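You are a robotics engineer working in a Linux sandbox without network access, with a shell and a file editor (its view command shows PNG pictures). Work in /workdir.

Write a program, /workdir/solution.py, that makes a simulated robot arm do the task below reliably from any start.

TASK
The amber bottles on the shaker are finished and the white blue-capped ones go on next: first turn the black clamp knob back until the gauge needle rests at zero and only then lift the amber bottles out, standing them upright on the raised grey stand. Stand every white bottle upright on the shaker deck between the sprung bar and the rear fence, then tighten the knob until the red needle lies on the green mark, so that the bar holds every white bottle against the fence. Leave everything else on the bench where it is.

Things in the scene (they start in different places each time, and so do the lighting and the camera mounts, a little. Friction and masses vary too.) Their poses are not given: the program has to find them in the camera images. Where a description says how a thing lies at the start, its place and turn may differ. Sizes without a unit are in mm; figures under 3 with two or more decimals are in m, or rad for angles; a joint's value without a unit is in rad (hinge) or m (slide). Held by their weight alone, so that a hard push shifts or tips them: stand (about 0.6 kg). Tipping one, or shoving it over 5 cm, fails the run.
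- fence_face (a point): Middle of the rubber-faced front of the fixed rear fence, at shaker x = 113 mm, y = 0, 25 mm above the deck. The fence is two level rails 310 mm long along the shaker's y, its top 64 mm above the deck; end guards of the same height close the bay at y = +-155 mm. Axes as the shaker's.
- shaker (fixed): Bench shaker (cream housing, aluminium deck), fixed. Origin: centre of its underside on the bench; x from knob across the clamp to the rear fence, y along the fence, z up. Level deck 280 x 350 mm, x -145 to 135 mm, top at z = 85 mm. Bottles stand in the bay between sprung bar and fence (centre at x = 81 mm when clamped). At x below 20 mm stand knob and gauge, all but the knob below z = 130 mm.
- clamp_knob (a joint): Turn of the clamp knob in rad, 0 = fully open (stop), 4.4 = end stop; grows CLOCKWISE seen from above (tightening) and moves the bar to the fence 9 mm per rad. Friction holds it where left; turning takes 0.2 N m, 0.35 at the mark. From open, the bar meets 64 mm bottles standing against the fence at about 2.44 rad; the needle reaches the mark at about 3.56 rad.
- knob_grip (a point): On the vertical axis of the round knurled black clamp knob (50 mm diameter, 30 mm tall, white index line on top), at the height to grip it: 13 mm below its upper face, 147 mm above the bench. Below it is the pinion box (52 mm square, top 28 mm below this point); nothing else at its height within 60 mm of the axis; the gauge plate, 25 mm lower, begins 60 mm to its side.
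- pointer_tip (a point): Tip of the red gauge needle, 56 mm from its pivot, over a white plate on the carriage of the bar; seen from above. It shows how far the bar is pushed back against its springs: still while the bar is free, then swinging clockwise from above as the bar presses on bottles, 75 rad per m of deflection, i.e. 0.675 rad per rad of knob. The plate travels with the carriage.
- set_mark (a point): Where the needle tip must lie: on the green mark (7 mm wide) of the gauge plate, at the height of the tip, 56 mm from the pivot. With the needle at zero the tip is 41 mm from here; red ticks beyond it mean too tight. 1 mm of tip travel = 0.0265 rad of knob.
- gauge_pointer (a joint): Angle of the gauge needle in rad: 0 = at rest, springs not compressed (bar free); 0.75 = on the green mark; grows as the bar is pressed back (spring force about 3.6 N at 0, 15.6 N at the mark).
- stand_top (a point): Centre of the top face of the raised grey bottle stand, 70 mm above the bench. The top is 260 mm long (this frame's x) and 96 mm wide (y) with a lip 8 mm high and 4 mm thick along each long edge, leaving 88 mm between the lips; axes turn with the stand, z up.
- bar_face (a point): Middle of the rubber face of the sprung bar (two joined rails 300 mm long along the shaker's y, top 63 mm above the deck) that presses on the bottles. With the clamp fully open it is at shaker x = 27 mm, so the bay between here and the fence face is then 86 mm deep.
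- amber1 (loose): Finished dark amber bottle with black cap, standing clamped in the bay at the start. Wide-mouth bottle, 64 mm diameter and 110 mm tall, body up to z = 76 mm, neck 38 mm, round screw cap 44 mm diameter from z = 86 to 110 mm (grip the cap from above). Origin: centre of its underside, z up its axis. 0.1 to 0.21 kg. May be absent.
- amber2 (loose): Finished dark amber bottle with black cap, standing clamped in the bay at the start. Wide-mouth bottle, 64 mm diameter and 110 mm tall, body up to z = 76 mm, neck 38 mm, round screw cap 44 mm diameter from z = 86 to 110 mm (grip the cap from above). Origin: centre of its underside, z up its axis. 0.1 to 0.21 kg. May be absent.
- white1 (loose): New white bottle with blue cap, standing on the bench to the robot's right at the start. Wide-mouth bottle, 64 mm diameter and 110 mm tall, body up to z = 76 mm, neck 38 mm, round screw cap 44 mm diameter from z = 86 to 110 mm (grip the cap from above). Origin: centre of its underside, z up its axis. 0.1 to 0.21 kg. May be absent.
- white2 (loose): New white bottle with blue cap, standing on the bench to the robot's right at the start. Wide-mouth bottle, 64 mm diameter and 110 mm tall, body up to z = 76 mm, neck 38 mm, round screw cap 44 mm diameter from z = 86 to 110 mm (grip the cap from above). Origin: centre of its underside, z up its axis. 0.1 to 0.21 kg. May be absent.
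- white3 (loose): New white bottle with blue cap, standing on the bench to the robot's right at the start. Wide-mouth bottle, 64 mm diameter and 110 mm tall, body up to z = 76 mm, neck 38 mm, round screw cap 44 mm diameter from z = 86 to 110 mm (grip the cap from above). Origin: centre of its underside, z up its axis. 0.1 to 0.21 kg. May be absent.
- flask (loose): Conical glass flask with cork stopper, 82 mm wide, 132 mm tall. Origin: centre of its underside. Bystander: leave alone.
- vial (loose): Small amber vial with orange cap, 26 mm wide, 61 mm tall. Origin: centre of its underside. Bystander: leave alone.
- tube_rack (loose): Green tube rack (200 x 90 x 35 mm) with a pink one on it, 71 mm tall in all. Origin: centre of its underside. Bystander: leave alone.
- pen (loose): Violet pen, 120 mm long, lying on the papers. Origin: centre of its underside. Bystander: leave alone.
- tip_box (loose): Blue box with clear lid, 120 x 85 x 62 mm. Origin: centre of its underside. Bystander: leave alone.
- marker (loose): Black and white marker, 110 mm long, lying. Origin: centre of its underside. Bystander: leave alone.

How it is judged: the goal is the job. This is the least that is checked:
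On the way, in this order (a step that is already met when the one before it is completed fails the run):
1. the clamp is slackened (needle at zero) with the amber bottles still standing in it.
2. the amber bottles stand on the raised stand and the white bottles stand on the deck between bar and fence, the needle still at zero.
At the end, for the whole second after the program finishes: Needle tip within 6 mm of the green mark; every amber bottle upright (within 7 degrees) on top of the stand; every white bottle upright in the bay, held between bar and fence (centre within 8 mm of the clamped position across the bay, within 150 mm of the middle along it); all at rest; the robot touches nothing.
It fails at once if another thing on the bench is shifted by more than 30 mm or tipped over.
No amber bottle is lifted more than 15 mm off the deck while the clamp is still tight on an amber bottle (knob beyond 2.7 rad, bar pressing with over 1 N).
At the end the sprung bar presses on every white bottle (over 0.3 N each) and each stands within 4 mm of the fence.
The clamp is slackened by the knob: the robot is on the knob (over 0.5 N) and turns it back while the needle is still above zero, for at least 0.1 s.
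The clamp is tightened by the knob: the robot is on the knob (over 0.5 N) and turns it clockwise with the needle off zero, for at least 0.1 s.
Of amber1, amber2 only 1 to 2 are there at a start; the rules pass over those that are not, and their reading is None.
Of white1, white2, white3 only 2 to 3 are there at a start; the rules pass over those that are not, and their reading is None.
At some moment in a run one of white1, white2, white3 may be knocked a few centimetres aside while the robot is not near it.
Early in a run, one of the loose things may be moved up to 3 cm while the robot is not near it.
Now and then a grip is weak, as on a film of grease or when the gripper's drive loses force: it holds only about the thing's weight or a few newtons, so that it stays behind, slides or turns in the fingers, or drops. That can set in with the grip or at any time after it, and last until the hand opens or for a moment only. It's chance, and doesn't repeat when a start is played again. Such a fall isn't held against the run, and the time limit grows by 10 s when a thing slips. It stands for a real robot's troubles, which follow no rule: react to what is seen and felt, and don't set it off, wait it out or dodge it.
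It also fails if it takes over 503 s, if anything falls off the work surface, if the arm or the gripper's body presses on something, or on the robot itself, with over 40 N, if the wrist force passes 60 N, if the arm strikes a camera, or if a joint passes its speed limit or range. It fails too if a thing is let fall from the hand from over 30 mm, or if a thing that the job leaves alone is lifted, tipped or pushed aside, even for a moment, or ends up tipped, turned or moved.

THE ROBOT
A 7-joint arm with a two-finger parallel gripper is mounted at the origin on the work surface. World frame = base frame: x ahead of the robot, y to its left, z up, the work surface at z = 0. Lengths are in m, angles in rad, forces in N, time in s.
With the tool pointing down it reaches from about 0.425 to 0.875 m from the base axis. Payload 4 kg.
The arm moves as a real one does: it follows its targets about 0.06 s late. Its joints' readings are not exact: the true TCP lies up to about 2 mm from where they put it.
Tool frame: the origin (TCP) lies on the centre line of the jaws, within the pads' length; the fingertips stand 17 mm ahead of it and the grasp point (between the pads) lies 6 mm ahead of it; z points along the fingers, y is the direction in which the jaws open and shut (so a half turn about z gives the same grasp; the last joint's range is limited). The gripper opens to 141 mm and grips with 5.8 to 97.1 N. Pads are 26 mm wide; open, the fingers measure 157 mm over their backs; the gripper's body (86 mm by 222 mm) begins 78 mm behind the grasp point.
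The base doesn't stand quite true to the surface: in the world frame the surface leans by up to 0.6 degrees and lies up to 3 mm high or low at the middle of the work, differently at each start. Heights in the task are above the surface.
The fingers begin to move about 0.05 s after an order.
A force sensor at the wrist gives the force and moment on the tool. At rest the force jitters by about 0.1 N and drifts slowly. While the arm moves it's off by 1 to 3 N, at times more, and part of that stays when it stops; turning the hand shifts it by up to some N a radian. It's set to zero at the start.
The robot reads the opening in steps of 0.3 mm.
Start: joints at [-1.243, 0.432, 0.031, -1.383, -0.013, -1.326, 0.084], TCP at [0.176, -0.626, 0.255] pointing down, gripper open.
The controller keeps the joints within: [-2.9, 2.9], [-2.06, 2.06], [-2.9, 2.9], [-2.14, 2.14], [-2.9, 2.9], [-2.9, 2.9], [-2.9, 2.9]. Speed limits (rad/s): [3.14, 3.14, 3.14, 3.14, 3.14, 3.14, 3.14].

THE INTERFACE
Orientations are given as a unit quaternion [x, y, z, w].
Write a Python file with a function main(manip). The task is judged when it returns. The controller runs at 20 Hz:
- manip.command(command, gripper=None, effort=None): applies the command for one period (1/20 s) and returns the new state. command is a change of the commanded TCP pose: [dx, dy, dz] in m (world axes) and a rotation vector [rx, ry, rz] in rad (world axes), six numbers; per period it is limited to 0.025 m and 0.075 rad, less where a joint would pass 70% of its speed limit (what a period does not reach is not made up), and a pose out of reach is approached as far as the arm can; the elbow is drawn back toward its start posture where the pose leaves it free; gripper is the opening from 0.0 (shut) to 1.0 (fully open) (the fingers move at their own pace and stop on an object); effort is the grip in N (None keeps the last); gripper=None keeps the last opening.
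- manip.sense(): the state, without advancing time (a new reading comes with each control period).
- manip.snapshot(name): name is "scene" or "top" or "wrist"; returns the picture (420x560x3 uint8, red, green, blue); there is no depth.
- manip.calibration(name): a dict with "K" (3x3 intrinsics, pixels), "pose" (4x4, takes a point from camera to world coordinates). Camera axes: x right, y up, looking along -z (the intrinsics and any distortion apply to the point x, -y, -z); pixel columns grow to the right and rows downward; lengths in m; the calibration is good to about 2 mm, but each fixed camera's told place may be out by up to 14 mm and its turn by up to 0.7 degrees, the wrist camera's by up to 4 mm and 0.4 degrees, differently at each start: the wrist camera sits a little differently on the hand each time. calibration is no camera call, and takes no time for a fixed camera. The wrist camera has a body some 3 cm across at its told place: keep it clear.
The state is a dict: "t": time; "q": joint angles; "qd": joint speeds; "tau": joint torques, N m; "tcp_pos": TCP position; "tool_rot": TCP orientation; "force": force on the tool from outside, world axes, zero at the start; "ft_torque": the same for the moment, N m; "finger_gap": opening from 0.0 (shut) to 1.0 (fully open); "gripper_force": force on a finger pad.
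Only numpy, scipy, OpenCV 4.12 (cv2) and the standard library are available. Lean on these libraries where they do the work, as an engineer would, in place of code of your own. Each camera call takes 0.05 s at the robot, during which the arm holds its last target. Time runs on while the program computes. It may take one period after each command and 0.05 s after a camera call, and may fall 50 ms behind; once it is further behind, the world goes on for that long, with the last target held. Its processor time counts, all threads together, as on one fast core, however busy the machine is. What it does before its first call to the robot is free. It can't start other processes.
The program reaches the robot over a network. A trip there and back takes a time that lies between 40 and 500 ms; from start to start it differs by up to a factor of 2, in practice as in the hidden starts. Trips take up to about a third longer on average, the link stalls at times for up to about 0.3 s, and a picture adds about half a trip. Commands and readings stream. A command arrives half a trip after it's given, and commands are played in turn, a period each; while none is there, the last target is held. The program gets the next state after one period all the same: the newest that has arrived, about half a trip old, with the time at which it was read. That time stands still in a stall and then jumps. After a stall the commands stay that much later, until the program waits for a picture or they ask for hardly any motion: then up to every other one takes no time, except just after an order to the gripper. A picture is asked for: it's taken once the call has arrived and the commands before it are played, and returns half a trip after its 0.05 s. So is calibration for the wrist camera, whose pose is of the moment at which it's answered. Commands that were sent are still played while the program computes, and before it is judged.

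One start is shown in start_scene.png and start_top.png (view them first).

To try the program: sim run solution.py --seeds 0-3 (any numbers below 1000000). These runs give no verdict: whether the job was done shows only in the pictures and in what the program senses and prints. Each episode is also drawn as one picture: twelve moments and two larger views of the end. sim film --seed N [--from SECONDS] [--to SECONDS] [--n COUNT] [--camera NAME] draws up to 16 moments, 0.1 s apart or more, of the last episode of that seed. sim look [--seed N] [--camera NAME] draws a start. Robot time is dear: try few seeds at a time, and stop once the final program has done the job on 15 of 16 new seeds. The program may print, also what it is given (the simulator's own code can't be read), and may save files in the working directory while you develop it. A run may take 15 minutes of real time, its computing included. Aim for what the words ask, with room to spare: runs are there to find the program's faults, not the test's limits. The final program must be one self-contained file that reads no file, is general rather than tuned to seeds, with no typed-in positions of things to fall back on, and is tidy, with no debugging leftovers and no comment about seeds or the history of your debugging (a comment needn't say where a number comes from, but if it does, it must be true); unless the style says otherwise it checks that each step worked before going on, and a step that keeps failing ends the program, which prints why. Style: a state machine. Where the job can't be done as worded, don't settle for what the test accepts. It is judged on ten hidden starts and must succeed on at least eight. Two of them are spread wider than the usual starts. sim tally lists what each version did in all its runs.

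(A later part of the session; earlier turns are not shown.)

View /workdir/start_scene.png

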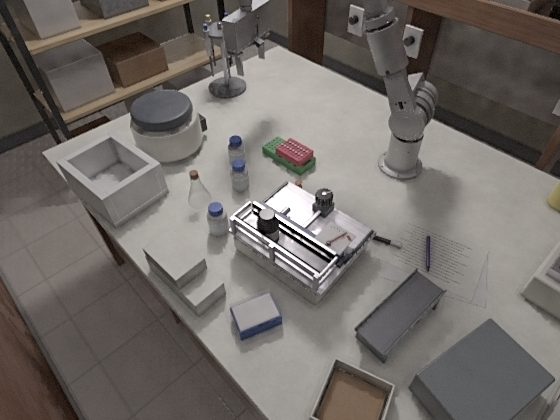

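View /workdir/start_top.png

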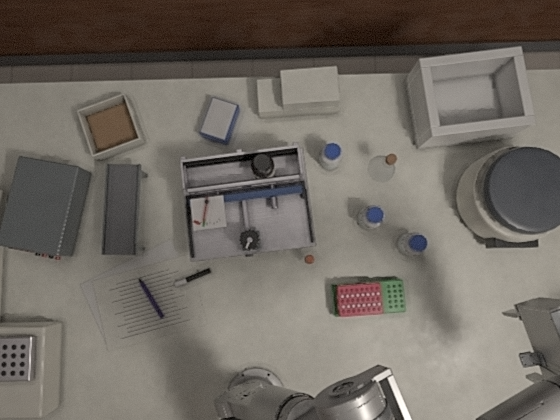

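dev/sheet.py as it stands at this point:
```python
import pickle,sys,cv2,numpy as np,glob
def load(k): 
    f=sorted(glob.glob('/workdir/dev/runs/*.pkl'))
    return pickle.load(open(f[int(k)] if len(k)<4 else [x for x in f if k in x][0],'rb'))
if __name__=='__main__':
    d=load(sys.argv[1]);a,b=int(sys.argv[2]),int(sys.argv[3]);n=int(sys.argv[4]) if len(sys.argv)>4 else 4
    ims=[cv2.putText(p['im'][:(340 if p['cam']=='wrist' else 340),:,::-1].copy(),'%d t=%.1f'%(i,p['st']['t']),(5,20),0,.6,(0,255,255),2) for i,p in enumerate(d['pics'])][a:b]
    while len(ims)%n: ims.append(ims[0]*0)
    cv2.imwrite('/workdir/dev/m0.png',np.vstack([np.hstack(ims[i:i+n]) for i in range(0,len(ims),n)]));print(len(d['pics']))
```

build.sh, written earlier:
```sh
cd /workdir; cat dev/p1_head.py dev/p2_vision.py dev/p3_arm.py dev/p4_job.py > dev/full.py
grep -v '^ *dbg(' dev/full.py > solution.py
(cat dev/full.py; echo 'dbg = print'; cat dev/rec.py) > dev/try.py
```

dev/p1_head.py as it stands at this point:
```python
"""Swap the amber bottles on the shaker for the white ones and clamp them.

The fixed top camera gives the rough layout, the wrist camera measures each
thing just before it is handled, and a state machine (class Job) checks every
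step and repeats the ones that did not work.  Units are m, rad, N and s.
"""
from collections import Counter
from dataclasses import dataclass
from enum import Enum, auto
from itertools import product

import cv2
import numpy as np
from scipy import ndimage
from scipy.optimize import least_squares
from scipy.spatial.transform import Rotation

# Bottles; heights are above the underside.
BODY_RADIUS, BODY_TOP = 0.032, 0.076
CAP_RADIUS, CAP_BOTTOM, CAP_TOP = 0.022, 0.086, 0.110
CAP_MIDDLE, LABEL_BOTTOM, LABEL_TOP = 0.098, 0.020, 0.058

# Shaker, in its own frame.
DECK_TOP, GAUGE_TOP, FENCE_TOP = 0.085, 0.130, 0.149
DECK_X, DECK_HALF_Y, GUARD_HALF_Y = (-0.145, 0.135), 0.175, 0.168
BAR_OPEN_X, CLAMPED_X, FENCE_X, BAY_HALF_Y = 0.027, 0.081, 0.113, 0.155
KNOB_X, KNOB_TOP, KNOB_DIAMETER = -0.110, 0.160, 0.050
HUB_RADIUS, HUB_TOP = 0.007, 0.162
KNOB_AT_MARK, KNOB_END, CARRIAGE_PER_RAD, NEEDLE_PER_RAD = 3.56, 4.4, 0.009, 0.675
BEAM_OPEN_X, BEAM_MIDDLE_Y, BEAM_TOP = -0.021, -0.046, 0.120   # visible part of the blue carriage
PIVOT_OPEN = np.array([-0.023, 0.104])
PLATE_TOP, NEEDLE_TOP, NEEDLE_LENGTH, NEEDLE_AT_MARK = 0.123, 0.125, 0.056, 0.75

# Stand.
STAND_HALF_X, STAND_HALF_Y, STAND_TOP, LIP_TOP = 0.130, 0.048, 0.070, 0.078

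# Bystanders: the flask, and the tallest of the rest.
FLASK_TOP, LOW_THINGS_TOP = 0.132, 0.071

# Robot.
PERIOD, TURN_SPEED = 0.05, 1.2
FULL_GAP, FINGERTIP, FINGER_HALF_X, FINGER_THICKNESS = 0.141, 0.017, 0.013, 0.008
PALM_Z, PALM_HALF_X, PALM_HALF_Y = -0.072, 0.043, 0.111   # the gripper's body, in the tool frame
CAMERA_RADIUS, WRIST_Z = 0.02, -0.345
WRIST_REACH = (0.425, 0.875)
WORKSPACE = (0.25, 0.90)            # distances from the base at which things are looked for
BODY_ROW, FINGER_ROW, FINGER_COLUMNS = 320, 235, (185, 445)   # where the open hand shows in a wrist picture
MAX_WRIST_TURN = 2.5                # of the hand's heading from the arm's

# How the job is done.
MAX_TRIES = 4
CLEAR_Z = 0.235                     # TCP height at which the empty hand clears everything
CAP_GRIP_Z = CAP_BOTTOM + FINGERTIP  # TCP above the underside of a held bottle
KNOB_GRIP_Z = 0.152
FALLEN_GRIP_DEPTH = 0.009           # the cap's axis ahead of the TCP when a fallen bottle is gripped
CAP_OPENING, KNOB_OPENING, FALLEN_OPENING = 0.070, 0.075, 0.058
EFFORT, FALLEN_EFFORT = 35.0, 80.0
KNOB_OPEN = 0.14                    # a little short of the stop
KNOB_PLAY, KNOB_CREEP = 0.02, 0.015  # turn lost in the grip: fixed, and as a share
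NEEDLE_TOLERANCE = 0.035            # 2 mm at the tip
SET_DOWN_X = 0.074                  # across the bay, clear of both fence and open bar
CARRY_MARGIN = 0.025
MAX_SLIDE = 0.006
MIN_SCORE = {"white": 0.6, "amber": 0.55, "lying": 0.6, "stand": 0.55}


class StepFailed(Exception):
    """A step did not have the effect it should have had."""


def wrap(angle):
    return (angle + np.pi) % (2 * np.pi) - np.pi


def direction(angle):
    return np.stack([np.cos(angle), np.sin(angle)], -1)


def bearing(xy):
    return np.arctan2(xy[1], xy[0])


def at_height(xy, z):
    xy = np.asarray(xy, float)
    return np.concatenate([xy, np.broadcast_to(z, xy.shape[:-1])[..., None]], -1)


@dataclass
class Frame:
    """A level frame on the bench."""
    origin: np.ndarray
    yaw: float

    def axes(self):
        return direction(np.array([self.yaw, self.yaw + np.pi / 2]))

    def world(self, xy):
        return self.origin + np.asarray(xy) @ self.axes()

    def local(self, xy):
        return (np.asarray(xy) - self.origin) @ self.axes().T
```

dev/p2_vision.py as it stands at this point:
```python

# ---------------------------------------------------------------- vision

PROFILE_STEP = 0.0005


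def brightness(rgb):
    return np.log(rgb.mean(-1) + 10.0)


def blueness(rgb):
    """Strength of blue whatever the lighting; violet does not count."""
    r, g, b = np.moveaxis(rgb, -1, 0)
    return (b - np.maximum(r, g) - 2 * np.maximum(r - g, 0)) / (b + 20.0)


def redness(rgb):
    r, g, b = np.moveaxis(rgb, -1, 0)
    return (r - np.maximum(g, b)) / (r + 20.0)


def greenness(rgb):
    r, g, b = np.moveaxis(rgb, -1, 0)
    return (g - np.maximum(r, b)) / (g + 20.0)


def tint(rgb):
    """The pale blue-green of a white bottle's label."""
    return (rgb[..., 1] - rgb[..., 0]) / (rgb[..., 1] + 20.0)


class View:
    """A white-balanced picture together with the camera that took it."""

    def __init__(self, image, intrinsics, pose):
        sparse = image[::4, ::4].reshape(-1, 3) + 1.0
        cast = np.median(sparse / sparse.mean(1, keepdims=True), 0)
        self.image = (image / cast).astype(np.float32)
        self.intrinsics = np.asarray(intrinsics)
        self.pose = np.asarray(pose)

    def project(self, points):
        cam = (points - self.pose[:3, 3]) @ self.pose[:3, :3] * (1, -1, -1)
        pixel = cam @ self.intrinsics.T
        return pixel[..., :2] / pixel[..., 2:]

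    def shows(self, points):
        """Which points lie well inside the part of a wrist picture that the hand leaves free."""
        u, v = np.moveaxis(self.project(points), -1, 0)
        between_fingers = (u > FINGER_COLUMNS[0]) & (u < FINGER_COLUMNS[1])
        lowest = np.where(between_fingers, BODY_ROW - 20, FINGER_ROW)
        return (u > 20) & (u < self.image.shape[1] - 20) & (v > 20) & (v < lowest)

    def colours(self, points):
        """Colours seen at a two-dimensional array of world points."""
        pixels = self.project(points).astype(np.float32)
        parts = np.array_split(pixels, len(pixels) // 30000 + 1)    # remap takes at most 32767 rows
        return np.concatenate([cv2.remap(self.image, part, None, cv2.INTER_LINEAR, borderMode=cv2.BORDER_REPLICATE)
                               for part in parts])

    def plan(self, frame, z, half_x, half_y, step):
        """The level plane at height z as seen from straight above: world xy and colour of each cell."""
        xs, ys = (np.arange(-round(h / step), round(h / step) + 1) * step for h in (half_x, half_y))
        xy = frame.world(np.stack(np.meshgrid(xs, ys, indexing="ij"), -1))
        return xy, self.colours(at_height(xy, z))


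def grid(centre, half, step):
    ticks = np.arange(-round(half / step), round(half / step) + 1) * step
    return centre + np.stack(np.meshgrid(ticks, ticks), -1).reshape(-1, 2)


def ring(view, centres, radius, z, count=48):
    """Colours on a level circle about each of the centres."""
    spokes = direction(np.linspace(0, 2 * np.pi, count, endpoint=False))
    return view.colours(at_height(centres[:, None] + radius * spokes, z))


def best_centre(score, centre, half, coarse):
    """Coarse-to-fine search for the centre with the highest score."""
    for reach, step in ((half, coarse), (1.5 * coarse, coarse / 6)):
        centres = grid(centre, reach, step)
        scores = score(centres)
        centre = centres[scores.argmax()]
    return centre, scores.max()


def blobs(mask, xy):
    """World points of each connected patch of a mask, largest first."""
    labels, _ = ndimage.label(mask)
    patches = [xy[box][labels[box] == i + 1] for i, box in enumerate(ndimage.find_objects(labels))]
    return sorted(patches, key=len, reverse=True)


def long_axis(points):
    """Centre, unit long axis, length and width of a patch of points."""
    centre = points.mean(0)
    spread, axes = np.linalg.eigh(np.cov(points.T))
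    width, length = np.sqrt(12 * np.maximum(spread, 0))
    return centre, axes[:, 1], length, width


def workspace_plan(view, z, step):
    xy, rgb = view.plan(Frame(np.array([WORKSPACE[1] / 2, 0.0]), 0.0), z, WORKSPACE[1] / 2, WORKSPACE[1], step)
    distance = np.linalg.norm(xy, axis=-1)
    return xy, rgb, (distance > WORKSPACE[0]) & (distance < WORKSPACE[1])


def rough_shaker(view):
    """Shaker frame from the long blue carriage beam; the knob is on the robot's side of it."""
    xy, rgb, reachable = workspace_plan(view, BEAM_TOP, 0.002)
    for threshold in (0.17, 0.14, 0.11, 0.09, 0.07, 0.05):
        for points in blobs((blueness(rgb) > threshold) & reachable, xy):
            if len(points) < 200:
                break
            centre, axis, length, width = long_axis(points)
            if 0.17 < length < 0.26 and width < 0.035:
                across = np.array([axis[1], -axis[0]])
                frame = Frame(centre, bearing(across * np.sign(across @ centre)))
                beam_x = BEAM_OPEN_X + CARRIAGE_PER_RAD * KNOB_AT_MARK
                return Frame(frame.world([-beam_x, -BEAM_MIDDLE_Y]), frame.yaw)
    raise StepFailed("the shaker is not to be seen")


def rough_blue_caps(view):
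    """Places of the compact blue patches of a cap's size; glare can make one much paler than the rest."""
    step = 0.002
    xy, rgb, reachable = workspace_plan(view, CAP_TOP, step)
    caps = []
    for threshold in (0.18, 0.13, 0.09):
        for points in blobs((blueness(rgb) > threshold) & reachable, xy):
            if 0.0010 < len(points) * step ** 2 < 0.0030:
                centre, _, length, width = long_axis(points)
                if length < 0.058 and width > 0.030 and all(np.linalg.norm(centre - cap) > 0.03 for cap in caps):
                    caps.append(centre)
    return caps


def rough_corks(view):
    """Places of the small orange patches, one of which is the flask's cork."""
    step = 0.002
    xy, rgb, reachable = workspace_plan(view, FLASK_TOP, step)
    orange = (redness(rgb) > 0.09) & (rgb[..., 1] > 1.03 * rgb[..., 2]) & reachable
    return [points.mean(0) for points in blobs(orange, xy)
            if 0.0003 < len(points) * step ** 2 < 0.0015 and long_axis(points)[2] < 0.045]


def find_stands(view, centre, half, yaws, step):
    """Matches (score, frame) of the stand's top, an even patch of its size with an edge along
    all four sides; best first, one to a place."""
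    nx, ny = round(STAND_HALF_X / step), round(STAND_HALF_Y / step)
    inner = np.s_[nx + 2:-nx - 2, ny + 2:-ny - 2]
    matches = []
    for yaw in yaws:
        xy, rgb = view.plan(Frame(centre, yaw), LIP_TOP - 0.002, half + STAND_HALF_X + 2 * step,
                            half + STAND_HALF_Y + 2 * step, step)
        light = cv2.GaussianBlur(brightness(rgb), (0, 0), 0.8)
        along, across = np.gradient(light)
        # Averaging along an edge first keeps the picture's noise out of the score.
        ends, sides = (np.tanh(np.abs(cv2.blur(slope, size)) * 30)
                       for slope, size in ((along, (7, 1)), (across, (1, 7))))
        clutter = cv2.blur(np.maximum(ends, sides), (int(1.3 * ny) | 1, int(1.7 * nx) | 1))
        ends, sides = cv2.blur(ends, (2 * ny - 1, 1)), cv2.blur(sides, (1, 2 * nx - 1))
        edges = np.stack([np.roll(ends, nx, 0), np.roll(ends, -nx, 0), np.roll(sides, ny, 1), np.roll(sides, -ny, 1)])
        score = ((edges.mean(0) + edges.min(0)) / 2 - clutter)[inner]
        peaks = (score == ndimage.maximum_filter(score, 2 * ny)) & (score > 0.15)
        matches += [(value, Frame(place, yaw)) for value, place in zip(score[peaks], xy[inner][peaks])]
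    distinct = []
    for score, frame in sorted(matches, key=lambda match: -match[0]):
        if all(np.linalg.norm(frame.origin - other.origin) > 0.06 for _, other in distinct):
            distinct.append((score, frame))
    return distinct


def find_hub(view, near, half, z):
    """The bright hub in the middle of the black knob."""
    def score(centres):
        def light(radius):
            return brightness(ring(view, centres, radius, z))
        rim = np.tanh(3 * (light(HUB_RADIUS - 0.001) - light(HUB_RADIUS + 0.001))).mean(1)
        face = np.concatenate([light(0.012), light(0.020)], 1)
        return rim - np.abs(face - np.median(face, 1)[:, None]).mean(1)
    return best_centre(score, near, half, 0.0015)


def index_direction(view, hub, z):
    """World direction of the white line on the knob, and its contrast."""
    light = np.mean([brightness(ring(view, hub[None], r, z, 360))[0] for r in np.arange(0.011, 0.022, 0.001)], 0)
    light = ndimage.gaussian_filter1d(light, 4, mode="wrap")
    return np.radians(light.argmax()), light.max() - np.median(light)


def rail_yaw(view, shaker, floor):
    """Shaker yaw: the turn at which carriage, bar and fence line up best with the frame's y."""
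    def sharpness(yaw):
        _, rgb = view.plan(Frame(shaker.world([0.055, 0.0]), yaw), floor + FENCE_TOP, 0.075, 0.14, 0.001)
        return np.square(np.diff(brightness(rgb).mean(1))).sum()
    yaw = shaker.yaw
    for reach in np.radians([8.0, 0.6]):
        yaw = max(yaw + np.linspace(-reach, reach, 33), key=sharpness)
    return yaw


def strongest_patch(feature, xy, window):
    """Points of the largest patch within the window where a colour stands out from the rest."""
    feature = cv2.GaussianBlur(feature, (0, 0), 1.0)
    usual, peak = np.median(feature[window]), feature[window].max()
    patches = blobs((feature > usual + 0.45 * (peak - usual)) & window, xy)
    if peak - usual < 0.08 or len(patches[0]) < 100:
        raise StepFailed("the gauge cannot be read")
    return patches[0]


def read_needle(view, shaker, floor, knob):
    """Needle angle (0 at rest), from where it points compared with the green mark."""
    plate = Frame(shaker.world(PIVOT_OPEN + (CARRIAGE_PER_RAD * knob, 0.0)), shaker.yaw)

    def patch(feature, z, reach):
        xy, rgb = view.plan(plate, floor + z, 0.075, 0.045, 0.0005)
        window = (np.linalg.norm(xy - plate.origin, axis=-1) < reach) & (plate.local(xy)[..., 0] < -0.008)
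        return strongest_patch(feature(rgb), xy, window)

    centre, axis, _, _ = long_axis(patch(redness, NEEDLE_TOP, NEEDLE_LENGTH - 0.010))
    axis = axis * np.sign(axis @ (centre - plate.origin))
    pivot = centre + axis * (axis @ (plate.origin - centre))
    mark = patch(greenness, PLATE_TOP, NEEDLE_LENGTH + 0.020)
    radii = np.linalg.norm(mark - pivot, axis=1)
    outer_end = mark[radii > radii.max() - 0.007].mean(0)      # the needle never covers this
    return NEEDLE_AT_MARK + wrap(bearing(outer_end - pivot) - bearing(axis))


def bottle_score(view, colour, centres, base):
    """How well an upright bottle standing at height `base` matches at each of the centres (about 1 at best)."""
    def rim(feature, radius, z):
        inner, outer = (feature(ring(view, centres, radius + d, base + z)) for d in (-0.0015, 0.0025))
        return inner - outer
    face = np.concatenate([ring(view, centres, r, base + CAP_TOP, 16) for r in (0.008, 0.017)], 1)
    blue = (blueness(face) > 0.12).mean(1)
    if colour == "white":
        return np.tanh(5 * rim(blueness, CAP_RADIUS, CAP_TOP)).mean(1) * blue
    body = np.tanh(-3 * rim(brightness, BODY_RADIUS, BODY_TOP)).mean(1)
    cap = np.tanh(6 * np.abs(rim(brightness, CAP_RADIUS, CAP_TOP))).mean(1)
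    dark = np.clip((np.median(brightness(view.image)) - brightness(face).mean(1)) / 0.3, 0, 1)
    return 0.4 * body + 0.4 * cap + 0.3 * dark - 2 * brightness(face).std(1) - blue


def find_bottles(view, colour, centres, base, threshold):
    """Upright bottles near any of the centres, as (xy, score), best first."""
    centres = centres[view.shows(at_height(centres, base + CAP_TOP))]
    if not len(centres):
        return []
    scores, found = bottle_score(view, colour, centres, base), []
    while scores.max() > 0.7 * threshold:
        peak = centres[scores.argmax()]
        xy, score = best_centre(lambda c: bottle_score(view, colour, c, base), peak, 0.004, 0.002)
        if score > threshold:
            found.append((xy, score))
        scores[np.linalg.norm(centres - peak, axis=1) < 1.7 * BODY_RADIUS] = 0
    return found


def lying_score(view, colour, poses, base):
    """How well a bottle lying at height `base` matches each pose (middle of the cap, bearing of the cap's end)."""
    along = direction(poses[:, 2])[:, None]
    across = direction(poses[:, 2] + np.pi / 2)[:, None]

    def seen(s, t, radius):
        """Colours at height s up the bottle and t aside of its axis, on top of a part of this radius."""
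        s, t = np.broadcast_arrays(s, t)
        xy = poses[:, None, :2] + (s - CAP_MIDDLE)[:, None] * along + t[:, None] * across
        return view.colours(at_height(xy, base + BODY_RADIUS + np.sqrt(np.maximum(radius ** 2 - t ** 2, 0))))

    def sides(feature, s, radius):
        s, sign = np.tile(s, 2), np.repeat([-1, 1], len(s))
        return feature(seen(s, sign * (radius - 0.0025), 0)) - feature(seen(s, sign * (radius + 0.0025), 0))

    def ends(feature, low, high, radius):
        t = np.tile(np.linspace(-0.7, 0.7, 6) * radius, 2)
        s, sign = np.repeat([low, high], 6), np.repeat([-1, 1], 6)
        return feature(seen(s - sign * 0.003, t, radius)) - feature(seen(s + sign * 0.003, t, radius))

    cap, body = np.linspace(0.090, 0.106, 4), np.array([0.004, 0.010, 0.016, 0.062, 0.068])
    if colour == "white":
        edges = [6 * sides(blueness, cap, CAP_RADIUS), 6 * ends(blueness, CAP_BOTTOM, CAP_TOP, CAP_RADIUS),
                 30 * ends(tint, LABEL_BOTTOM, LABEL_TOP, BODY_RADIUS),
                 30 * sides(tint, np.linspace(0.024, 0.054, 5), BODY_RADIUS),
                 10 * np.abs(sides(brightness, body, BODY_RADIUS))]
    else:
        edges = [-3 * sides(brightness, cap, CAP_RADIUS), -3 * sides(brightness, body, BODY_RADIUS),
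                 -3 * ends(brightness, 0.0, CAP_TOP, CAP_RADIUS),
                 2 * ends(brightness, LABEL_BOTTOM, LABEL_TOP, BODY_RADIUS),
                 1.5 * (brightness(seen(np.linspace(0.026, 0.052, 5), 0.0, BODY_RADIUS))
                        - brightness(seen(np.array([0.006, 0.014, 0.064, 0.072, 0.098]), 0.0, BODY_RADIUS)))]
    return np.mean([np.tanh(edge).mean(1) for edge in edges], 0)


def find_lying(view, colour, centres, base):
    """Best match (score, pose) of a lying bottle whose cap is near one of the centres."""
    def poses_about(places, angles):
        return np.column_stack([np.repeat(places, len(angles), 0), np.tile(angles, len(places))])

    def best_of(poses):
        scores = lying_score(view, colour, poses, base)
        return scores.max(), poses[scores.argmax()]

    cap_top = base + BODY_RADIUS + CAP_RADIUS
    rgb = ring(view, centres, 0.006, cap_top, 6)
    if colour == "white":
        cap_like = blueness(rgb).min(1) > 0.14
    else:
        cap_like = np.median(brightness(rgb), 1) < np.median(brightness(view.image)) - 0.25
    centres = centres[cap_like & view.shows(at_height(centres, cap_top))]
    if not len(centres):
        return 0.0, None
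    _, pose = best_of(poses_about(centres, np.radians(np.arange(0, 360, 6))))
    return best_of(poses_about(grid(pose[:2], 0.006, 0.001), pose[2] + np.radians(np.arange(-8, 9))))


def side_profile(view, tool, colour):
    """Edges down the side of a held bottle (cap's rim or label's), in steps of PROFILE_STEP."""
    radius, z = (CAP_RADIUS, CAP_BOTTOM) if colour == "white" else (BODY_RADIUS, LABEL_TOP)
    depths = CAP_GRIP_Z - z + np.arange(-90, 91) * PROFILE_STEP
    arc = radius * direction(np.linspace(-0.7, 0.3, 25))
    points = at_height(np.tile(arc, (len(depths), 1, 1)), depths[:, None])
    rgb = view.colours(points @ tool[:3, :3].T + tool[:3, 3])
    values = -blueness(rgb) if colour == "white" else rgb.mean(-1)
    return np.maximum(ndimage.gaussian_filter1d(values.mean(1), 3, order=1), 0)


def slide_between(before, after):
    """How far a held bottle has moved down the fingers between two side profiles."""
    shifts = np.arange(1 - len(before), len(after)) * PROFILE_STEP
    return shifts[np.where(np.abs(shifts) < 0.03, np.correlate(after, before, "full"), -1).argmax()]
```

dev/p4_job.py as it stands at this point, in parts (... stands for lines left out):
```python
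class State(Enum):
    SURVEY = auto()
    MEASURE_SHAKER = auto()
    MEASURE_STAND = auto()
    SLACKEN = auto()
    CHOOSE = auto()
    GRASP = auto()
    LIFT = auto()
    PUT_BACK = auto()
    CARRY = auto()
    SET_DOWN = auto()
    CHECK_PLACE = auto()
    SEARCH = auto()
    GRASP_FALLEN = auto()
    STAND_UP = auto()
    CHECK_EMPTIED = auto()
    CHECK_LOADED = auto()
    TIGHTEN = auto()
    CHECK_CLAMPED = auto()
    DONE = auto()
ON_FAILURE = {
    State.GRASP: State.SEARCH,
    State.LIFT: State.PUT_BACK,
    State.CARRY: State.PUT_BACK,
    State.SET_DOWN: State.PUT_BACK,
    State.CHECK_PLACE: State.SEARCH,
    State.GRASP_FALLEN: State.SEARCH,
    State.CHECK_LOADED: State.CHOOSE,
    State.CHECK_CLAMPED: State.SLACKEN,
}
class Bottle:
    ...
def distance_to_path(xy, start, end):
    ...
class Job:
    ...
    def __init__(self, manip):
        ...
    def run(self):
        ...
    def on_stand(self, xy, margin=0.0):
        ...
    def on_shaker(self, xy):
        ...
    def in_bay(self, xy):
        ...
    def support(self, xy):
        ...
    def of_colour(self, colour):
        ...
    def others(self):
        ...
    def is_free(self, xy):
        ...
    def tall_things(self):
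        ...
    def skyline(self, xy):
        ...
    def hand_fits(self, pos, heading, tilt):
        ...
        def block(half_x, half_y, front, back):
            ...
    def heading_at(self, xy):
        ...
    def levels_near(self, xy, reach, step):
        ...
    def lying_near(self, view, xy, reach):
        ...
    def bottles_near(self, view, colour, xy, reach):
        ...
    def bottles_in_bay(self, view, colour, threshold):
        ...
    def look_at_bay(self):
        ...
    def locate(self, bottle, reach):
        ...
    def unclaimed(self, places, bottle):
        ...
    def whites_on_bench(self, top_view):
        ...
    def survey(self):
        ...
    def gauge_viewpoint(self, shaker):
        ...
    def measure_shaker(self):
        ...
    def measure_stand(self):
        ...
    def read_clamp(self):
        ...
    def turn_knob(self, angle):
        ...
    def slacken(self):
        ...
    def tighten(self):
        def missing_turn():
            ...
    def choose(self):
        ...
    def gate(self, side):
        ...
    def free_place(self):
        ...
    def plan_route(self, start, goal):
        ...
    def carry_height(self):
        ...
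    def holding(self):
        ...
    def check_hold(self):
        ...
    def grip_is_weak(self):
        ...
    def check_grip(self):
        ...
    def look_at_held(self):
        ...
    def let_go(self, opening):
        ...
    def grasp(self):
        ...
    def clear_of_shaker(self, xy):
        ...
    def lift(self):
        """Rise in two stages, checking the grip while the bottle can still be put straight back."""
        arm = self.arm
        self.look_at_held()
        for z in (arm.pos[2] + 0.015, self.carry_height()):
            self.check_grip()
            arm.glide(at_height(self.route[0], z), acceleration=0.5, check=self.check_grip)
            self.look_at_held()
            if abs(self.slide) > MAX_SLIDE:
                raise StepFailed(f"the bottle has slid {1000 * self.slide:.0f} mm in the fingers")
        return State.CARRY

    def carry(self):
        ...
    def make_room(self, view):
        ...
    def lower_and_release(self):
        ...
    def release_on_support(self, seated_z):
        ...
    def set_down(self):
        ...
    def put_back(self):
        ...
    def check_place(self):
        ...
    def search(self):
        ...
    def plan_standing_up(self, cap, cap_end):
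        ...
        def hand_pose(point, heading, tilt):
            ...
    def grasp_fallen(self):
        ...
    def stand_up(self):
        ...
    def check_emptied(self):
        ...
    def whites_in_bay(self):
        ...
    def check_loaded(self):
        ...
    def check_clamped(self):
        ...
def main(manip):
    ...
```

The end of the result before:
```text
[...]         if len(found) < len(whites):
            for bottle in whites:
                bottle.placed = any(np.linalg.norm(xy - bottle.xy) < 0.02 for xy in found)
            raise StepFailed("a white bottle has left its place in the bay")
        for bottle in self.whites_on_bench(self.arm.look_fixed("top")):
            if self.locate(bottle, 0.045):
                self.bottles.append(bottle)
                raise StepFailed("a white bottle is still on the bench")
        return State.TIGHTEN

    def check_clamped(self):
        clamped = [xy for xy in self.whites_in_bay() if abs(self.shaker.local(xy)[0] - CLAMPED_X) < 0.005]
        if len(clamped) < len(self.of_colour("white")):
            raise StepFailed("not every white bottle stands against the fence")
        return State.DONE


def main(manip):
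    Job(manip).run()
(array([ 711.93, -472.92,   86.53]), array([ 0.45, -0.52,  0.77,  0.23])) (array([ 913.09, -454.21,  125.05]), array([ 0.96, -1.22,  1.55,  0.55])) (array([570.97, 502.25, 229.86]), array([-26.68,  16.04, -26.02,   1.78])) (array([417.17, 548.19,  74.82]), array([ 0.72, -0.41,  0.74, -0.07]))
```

```bash
cd /workdir; python3 - <<'E'
def rep(s,a,b):
    assert s.count(a)==1,(s.count(a),a); return s.replace(a,b)
h=open('dev/p1_head.py').read()
h=rep(h,"FALLEN_OPENING = 0.070, 0.075, 0.058","FALLEN_OPENING = 0.061, 0.075, 0.058")
h=rep(h,"MAX_SLIDE = 0.006\n","MAX_SLIDE, PROFILE_STEP = 0.006, 0.0005   # of a bottle in the fingers: allowed, and resolved\n")
open('dev/p1_head.py','w').write(h)
v=open('dev/p2_vision.py').read();v=rep(v,"PROFILE_STEP = 0.0005\n\n\n","");open('dev/p2_vision.py','w').write(v)
j=open('dev/p4_job.py').read()
j=rep(j,'''            self.check_grip()
            arm.glide(at_height(self.route[0], z), acceleration=0.5, check=self.check_grip)
            self.look_at_held()
''','''            arm.glide(at_height(self.route[0], z), acceleration=0.5, check=self.check_grip)
            self.look_at_held()
            self.check_grip()
''')
open('dev/p4_job.py','w').write(j)
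E
sh dev/build.sh; sim run dev/try.py --seeds 35,38,39,41 | grep -v "slide -\?[01]\.[05] 43.5 3[45]" | grep -v "^ *[0-9.]* [A-Z_]*$"
```

```text
seed 35: ran (199.46 s, 1.53 s of it while the program computed)
  peaks (forces smoothed over 0.04 s; joint_speed as a share of its limit): {'wrist_N': 17.17, 'joint_speed': 0.48}
  printed:
      stands [(0.79, array([0.47, 0.29])), (0.29, array([0.22, 0.06])), (0.27, array([0.79, 0.02]))] whites 3
      shaker Frame(origin=array([ 0.52945525, -0.04335037]), yaw=np.float64(0.1116995963488107)) -0.00390996778631017 [-0.00210535  0.00257047] 0.8309584
      knob 3.567 0.741 0.8315177
      knob 0.129 -0.012 0.7781811
      stand [(np.float32(0.7396226), Frame(origin=array([0.47057335, 0.28226794]), yaw=np.float64(0.3141592653589793)))]
      bay amber [(array([  84., -103.]), 0.82)] 0.78
      near amber [(array([  84., -101.]), 0.86)]
      touch 0.6 [-1.   0.9 17.3] 34.99707520008087
      near amber [(array([-76., 318.]), 0.94)]
      bay amber [] 0.17
      near white [(array([ -46., -231.]), 0.91)]
      bay white [] 0.36
      touch 0.9 [-0.9  0.9 11.9] 34.95920240879059
      near white [(array([ 74., 101.]), 0.93)]
      near white [(array([ -60., -339.]), 0.91)]
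      near white [(array([ -58., -338.]), 0.91)]
      bay white [(array([ 74., 102.]), 0.93)] 0.91
      touch 0.9 [-1.1  0.6 11.2] 34.98297929763794
      near white [(array([74.,  1.]), 0.93)]
      near white [(array([-155., -251.]), 0.91)]
      bay white [(array([74., -0.]), 0.93)] 0.91
      touch 0.6 [-0.4  0.9 10. ] 34.958640933036804
      near white [(array([ 75., -99.]), 0.93)]
      bay white [(array([75.,  1.]), 0.91), (array([ 75., -98.]), 0.84), (array([ 75., 102.]), 0.86)] 0.81
      knob 0.147 -0.003 0.77775097
      knob 3.55 0.748 0.8284788
      bay white [(array([82., -0.]), 0.91), (array([ 82., 101.]), 0.87), (array([  81., -100.]), 0.84)] 0.9
    Done: amber bottles on the stand, white bottles clamped, needle on the mark.
    saved /workdir/dev/runs/1799224999_42074.pkl
seed 38: ran (173.09 s, 1.59 s of it while the program computed)
  peaks (forces smoothed over 0.04 s; joint_speed as a share of its limit): {'wrist_N': 15.32, 'joint_speed': 0.54}
  printed:
      stands [(0.46, array([0.55, 0.39])), (0.34, array([0.73, 0.35])), (0.31, array([0.55, 0.57]))] whites 2
      shaker Frame(origin=array([0.56235353, 0.05188035]), yaw=np.float64(0.03393039173929466)) -0.0017832376071216793 [-0.00766415 -0.00692706] 0.75206584
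      knob 3.455 0.681 0.80682564
      knob 0.139 0.004 0.7916441
      stand [(np.float32(0.6134875), Frame(origin=array([0.56703343, 0.37816597]), yaw=np.float64(0.19198621771937624)))]
      bay amber [(array([83., 80.]), 0.76)] 0.75
      near amber [(array([83., 78.]), 0.79)]
      touch -2.9 [-0.1  0.3  9.8] 34.93607140320819
      near amber [(array([-38., 315.]), 0.82)]
      bay amber [] 0.08
      near white [(array([ -24., -400.]), 0.84)]
      bay white [] 0.37
      touch -3.7 [-0.7  0.  10.4] 34.92055359296501
      near white [(array([74., 99.]), 0.9)]
      near white [(array([-186., -327.]), 0.84)]
      bay white [] 0.27
      slide 2.0 43.5 35.0 [ 0.2 -0.1 -1.5]
      touch 0.2 [0.2 0.2 8.9] 34.91589409299195
      near white [(array([  74., -102.]), 0.91)]
      bay white [(array([  75., -100.]), 0.83), (array([ 75., 100.]), 0.79)] 0.77
      knob 0.139 0.012 0.7969527
      knob 3.559 0.766 0.81424475
      bay white [(array([80., 99.]), 0.79), (array([  79., -101.]), 0.82)] 0.77
    Done: amber bottles on the stand, white bottles clamped, needle on the mark.
    saved /workdir/dev/runs/1799224968_42074.pkl
seed 39: ran (192.82 s, 1.57 s of it while the program computed)
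  peaks (forces smoothed over 0.04 s; joint_speed as a share of its limit): {'wrist_N': 12.95, 'joint_speed': 0.52}
  printed:
      stands [(0.67, array([0.5 , 0.39])), (0.33, array([0.8, 0.2])), (0.29, array([0.55, 0.56]))] whites 3
      shaker Frame(origin=array([0.54302416, 0.05080755]), yaw=np.float64(-0.04349456917381097)) -0.0007826579221905938 [-0.00290208  0.00386127] 0.7522574
      knob 3.587 0.77 0.96760845
      knob 0.166 0.003 0.9752946
      stand [(np.float32(0.8256516), Frame(origin=array([0.50158412, 0.39725198]), yaw=np.float64(0.05235987755982989)))]
      bay amber [(array([80., 77.]), 0.85)] 0.76
      near amber [(array([79., 77.]), 0.73)]
      slide 0.0 43.5 29.0 [-0.1  0.  -1.4]
      slide 0.0 43.5 29.0 [-0.  -0.2 -1.6]
      slide 0.0 43.5 29.0 [ 0.  -0.2 -1.7]
      slide 5.5 43.5 29.0 [-0.5 -0.2 -1.3]
      slide 5.0 43.5 29.0 [-0.  -0.3 -1.3]
      touch 0.1 [0.5 0.3 2.4] 28.965774178504944
      near amber [(array([-112.,  340.]), 0.82)]
      bay amber [] 0.03
      near white [(array([ -82., -243.]), 0.9)]
      bay white [] 0.38
      touch 3.9 [ 0.2 -0.1  9.1] 34.90575143834576
      near white [(array([ 73., 100.]), 0.93)]
      near white [(array([  58., -408.]), 0.89)]
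      bay white [(array([ 73., 101.]), 0.92)] 0.89
      touch 2.9 [-0.   0.1 10.8] 34.90536325320136
      near white [(array([73., -2.]), 0.93)]
      near white [(array([  -9., -578.]), 0.87)]
      bay white [(array([73.,  0.]), 0.92)] 0.92
      touch 3.7 [-0.6 -0.  12.6] 34.846669408652815
      near white [(array([  73., -101.]), 0.92)]
      bay white [(array([74.,  1.]), 0.9), (array([ 75., 102.]), 0.83), (array([ 75., -99.]), 0.82)] 0.8
      knob 0.131 0.008 0.9731288
      knob 3.569 0.775 0.9654131
      bay white [(array([80.,  0.]), 0.9), (array([ 80., 101.]), 0.83), (array([  80., -100.]), 0.82)] 0.87
    Done: amber bottles on the stand, white bottles clamped, needle on the mark.
    saved /workdir/dev/runs/1799224994_42074.pkl
seed 41: ran (221.62 s, 1.6 s of it while the program computed)
  peaks (forces smoothed over 0.04 s; joint_speed as a share of its limit): {'wrist_N': 13.22, 'joint_speed': 0.49}
  printed:
      stands [(0.75, array([0.49, 0.37])), (0.35, array([0.56, 0.28])), (0.34, array([0.53, 0.58]))] whites 3
      shaker Frame(origin=array([0.56425532, 0.04090426]), yaw=np.float64(0.049844798431817466)) 0.0016904613265943946 [ 0.01303832 -0.01867343] 0.77349114
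      knob 3.331 0.619 1.0602117
      knob 0.172 0.014 1.0358858
      stand [(np.float32(0.6262977), Frame(origin=array([0.50375239, 0.36452373]), yaw=np.float64(0.22689280275926282)))]
      bay amber [(array([ 83., -72.]), 0.85), (array([84., 93.]), 0.8)] 0.81
      near amber [(array([84., 93.]), 0.68)]
      touch -2.9 [-0.5 -0.3 11.5] 34.942007660865784
      near amber [(array([-100.,  313.]), 0.67)]
      near amber [(array([ 77., -71.]), 0.76)]
      touch -4.1 [-0.7 -0.5 11.9] 34.96666610240936
      near amber [(array([  7., 335.]), 0.81)]
      bay amber [] 0.12
      near white [(array([  91., -313.]), 0.9)]
      near white [(array([  91., -313.]), 0.91)]
      slide 0.0 44.0 6.8 [-0.2 -0.4 -0.9]
    114 s, LIFT: the grip has weakened to 7 N
      slide 0.5 44.0 6.8 [ 0.1 -0.8 -0.2]
      touch -5.6 [-0.8  0.2  9.8] 6.8582342506852
      near white [(array([  93., -315.]), 0.91)]
      slide 3.0 43.5 35.0 [-0.3 -0.7 -1.6]
      bay white [] 0.37
      slide 3.0 43.5 35.0 [ 0.5 -0.2 -1.3]
      touch -1.6 [-1.8 -0.3 10.3] 34.9983412027359
      near white [(array([ 73., 100.]), 0.93)]
      near white [(array([-221., -364.]), 0.93)]
      bay white [(array([72., 99.]), 0.92)] 0.91
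      touch -2.6 [ 0.5 -0.4  8.5] 34.95218753814697
      near white [(array([74., -1.]), 0.93)]
      near white [(array([ -59., -520.]), 0.92)]
      bay white [(array([73., -1.]), 0.92)] 0.91
      touch -4.5 [-0.8  0.  11.5] 34.96053366106935
      near white [(array([  73., -102.]), 0.93)]
      bay white [(array([74., -0.]), 0.9), (array([ 74., 101.]), 0.85), (array([  74., -100.]), 0.85)] 0.86
      knob 0.172 0.016 1.0416307
      knob 3.541 0.757 1.0681114
      bay white [(array([79., -0.]), 0.91), (array([ 80., -99.]), 0.85), (array([ 80., 101.]), 0.86)] 0.9
    Done: amber bottles on the stand, white bottles clamped, needle on the mark.
    saved /workdir/dev/runs/1799225042_42074.pkl
seed 35 drawn, picture: /workdir/pics/film_16_35.png
seed 38 drawn, picture: /workdir/pics/film_16_38.png
seed 39 drawn, picture: /workdir/pics/film_16_39.png
seed 41 drawn, picture: /workdir/pics/film_16_41.png
4 run
```

```bash
cd /workdir/dev; python3 - <<'E'
from sheet import *
import glob
ims=[]
for k,idx in (('1799224968',(7,9)),('1799225042',(7,9,15,16))):
    d=load(k)
    for i in idx: ims.append(d['pics'][i]['im'][:330,:,::-1])
cv2.imwrite('m0.png',np.vstack([np.hstack(ims[:3]),np.hstack(ims[3:])]))
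for f in sorted(glob.glob('runs/*.pkl')):
    d=pickle.load(open(f,'rb'));F=[];o=None
    for c,g,e,s in d['log']:
        if g is not None: o=(g,s['t'],e)
        if o and o[0]==0 and o[2]==35 and s['t']>o[1]+1.2 and 42<s['finger_gap']*141<51: F.append(s['gripper_force'])
    F=np.array(F);print(f[5:15],len(F),np.histogram(F,[0,25,30,32,33,34,34.5,35.5,40])[0])
E
```

View /workdir/dev/m0.png

```text
1799222388 284 [  0   0   0   0   0   0 284   0]
1799222801 933 [  6   0   0   0   0   0 927   0]
1799222818 1015 [   0    0    0    0    0    0 1015    0]
1799222855 1250 [   0    0    0    0    0    0 1250    0]
1799223080 538 [ 61   0   0   0   0   0 477   0]
1799223094 636 [151   0   0   0   0   0 485   0]
1799223494 153 [  0   0   0   0   0   0 153   0]
1799223585 678 [  0   0   0   0   0   0 678   0]
1799224052 1122 [   2    0    0    0    0    0 1120    0]
1799224154 1430 [   1    0    0    0    0    0 1429    0]
1799224968 904 [  0   0   0   0   0   0 904   0]
1799224994 1056 [  0 212   0   0   0   0 844   0]
1799224999 1092 [   0    0    0    0    0    0 1092    0]
1799225042 1360 [  63    0    0    0    0    0 1297    0]
```

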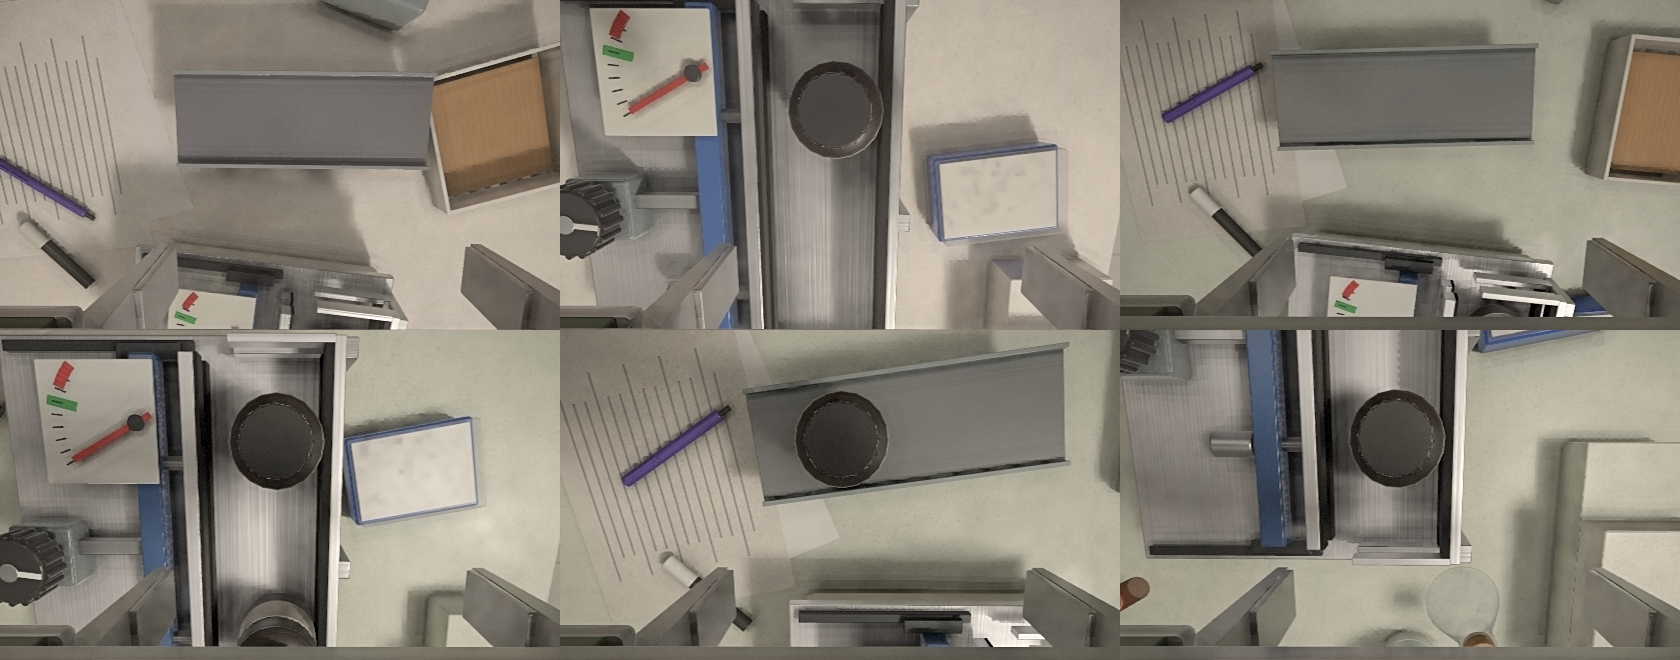

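```bash
cd /workdir/dev; cat > t7.py <<'E'
import full; from full import *
from sheet import load
np.set_printoptions(precision=1,suppress=True,linewidth=170)
R={'1799222855':([0.5941,-0.00886],-0.0503,-.0046),'1799222801':([0.5935,0.0581],0.00965,-.0024),'1799222818':([0.5471,0.0643],-0.05284,.0027),'1799224154':([0.5679,0.0272],-0.0323,.0049),'1799224052':([0.5656,-0.1071],-0.0987,-.0027),'1799223494':([.5535,.051],.02234,-.0005),
'1799224999':([0.52945525,-0.04335037],.1117,-.0039),'1799224968':([0.56235353,0.05188035],.03393,-.0018),'1799224994':([0.54302416,0.05080755],-.0435,-.0008),'1799225042':([0.56425532,0.04090426],.04984,.0017)}
def sc(view,centres,base,d,zb,wc):
    def rim(radius,z):
        a,b=(brightness(ring(view,centres,radius+e,base+z)) for e in d);return a-b
    face=np.concatenate([ring(view,centres,r,base+CAP_TOP,16) for r in (0.008,0.017)],1)
    dark=np.clip((np.median(brightness(view.image))-brightness(face).mean(1))/0.3,0,1)
    return (.8-wc)*np.tanh(-3*rim(BODY_RADIUS,zb)).mean(1)+wc*np.tanh(6*np.abs(rim(CAP_RADIUS,CAP_TOP))).mean(1)+.3*dark-2*brightness(face).std(1)
A=[]
for k,(o,y,fl) in R.items():
    d=load(k);K=d['cal']['wrist'][0]['K'];sh=Frame(np.array(o),y);W=[p for p in d['pics'] if p['cam']=='wrist']
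    for p in W:
        v=View(p['im'],K,p['view']);z=p['st']['tcp_pos'][2];l=sh.local(v.pose[:2,3])
        if abs(z-.33)<.003 and p['st']['t']<60:
            out=[]
            for hy,st in((.048,.002),(.044,.002),(.048,.001),(.044,.001)):
                full.STAND_HALF_Y=hy;m=find_stands(v,v.pose[:2,3],.04,np.radians(np.arange(-15,30,1)),st)[0]
                if not out: ref=m[1]
                out.append('%.2f %s'%(m[0],ref.local(m[1].origin)*1000))
            print(k,out)
        if abs(z-.27-fl)<.003 and abs(l[0]-.082)<.006 and p['st']['finger_gap']>.9 and p['st']['t']<95: A.append((v,sh,fl))
for d,zb,wc in (((-.0015,.0025),.076,.4),((-.0015,.0015),.07,.4),((-.0015,.0015),.07,.2),((-.002,.002),.066,.2),((-.001,.001),.068,.2),((-.002,.002),.07,.0)):
    r=[best_centre(lambda c:sc(v,c,fl+.085,d,zb,wc),v.pose[:2,3],.012,.003) for v,sh,fl in A]
    print(d,zb,wc,np.array([a[1].local(p)[0]*1000-81 for a,(p,s) in zip(A,r)]),'min %.2f'%min(s for p,s in r))
E
python3 t7.py
```

```text
1799222855 ['0.87 [0. 0.]', '0.90 [-0.  2.]', '0.83 [-1.  2.]', '0.89 [-1.  2.]']
1799222801 ['0.84 [0. 0.]', '0.85 [-0.2 -4. ]', '0.81 [-1.2 -0. ]', '0.85 [-1.  1.]']
1799222818 ['0.79 [0. 0.]', '0.80 [-0. -2.]', '0.78 [-0.7  3. ]', '0.79 [-0.7 -1. ]']
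1799224154 ['0.88 [0. 0.]', '0.90 [-0.  6.]', '0.88 [ 1. -0.]', '0.92 [1. 1.]']
1799224052 ['0.89 [0. 0.]', '0.92 [0. 0.]', '0.66 [0. 0.]', '0.67 [-0.8 -2. ]']
1799223494 ['0.69 [0. 0.]', '0.70 [0. 2.]', '0.52 [-0.4 -1.1]', '0.54 [-0.4  1.9]']
1799224999 ['0.74 [0. 0.]', '0.74 [ 0. -2.]', '0.57 [-4.  2.]', '0.65 [-4.2  3.1]']
1799224968 ['0.61 [0. 0.]', '0.71 [-2.6  0.9]', '0.54 [-0.4  1.2]', '0.61 [-0.4  1.2]']
1799224994 ['0.83 [0. 0.]', '0.91 [-2.  2.]', '0.85 [-1.  3.]', '0.92 [-1.  3.]']
1799225042 ['0.63 [0. 0.]', '0.66 [-0. -2.]', '0.52 [ 1.4 -1.1]', '0.58 [ 1.2 -3.1]']
(-0.0015, 0.0025) 0.076 0.4 [-1.  -2.5  0.6 -1.5  3.4  2.2  2.3  3.1  2.8 -0.5  3.3  3.   0.2 -1.6  2.6 -4.4] min 0.68
(-0.0015, 0.0015) 0.07 0.4 [-1.  -3.  -0.4 -2.5 -1.1 -1.8  0.7 -1.  -0.9 -1.5 -0.8 -1.  -2.2 -2.6 -0.4 -2.4] min 0.68
(-0.0015, 0.0015) 0.07 0.2 [-1.5 -3.  -0.4 -2.5 -1.1 -1.8  0.7  0.5 -0.9 -1.5 -0.8 -1.  -2.3 -2.6 -2.  -2.4] min 0.65
(-0.002, 0.002) 0.066 0.2 [-2.  -3.5 -0.9 -2.5 -1.6 -2.3 -0.8 -1.  -1.3 -1.5 -0.8 -1.5 -2.7 -2.6 -2.  -2.4] min 0.75
(-0.001, 0.001) 0.068 0.2 [-1.  -2.5  0.1 -2.  -0.  -1.3  0.2  0.5 -0.4 -1.   0.2 -0.5 -1.8 -2.1 -1.  -1.5] min 0.74
(-0.002, 0.002) 0.07 0.0 [-2.5 -4.  -1.4 -3.  -1.6 -2.8  0.7  0.5 -1.8 -2.  -1.3 -1.5 -2.7 -3.1 -2.4 -2.9] min 0.63
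```

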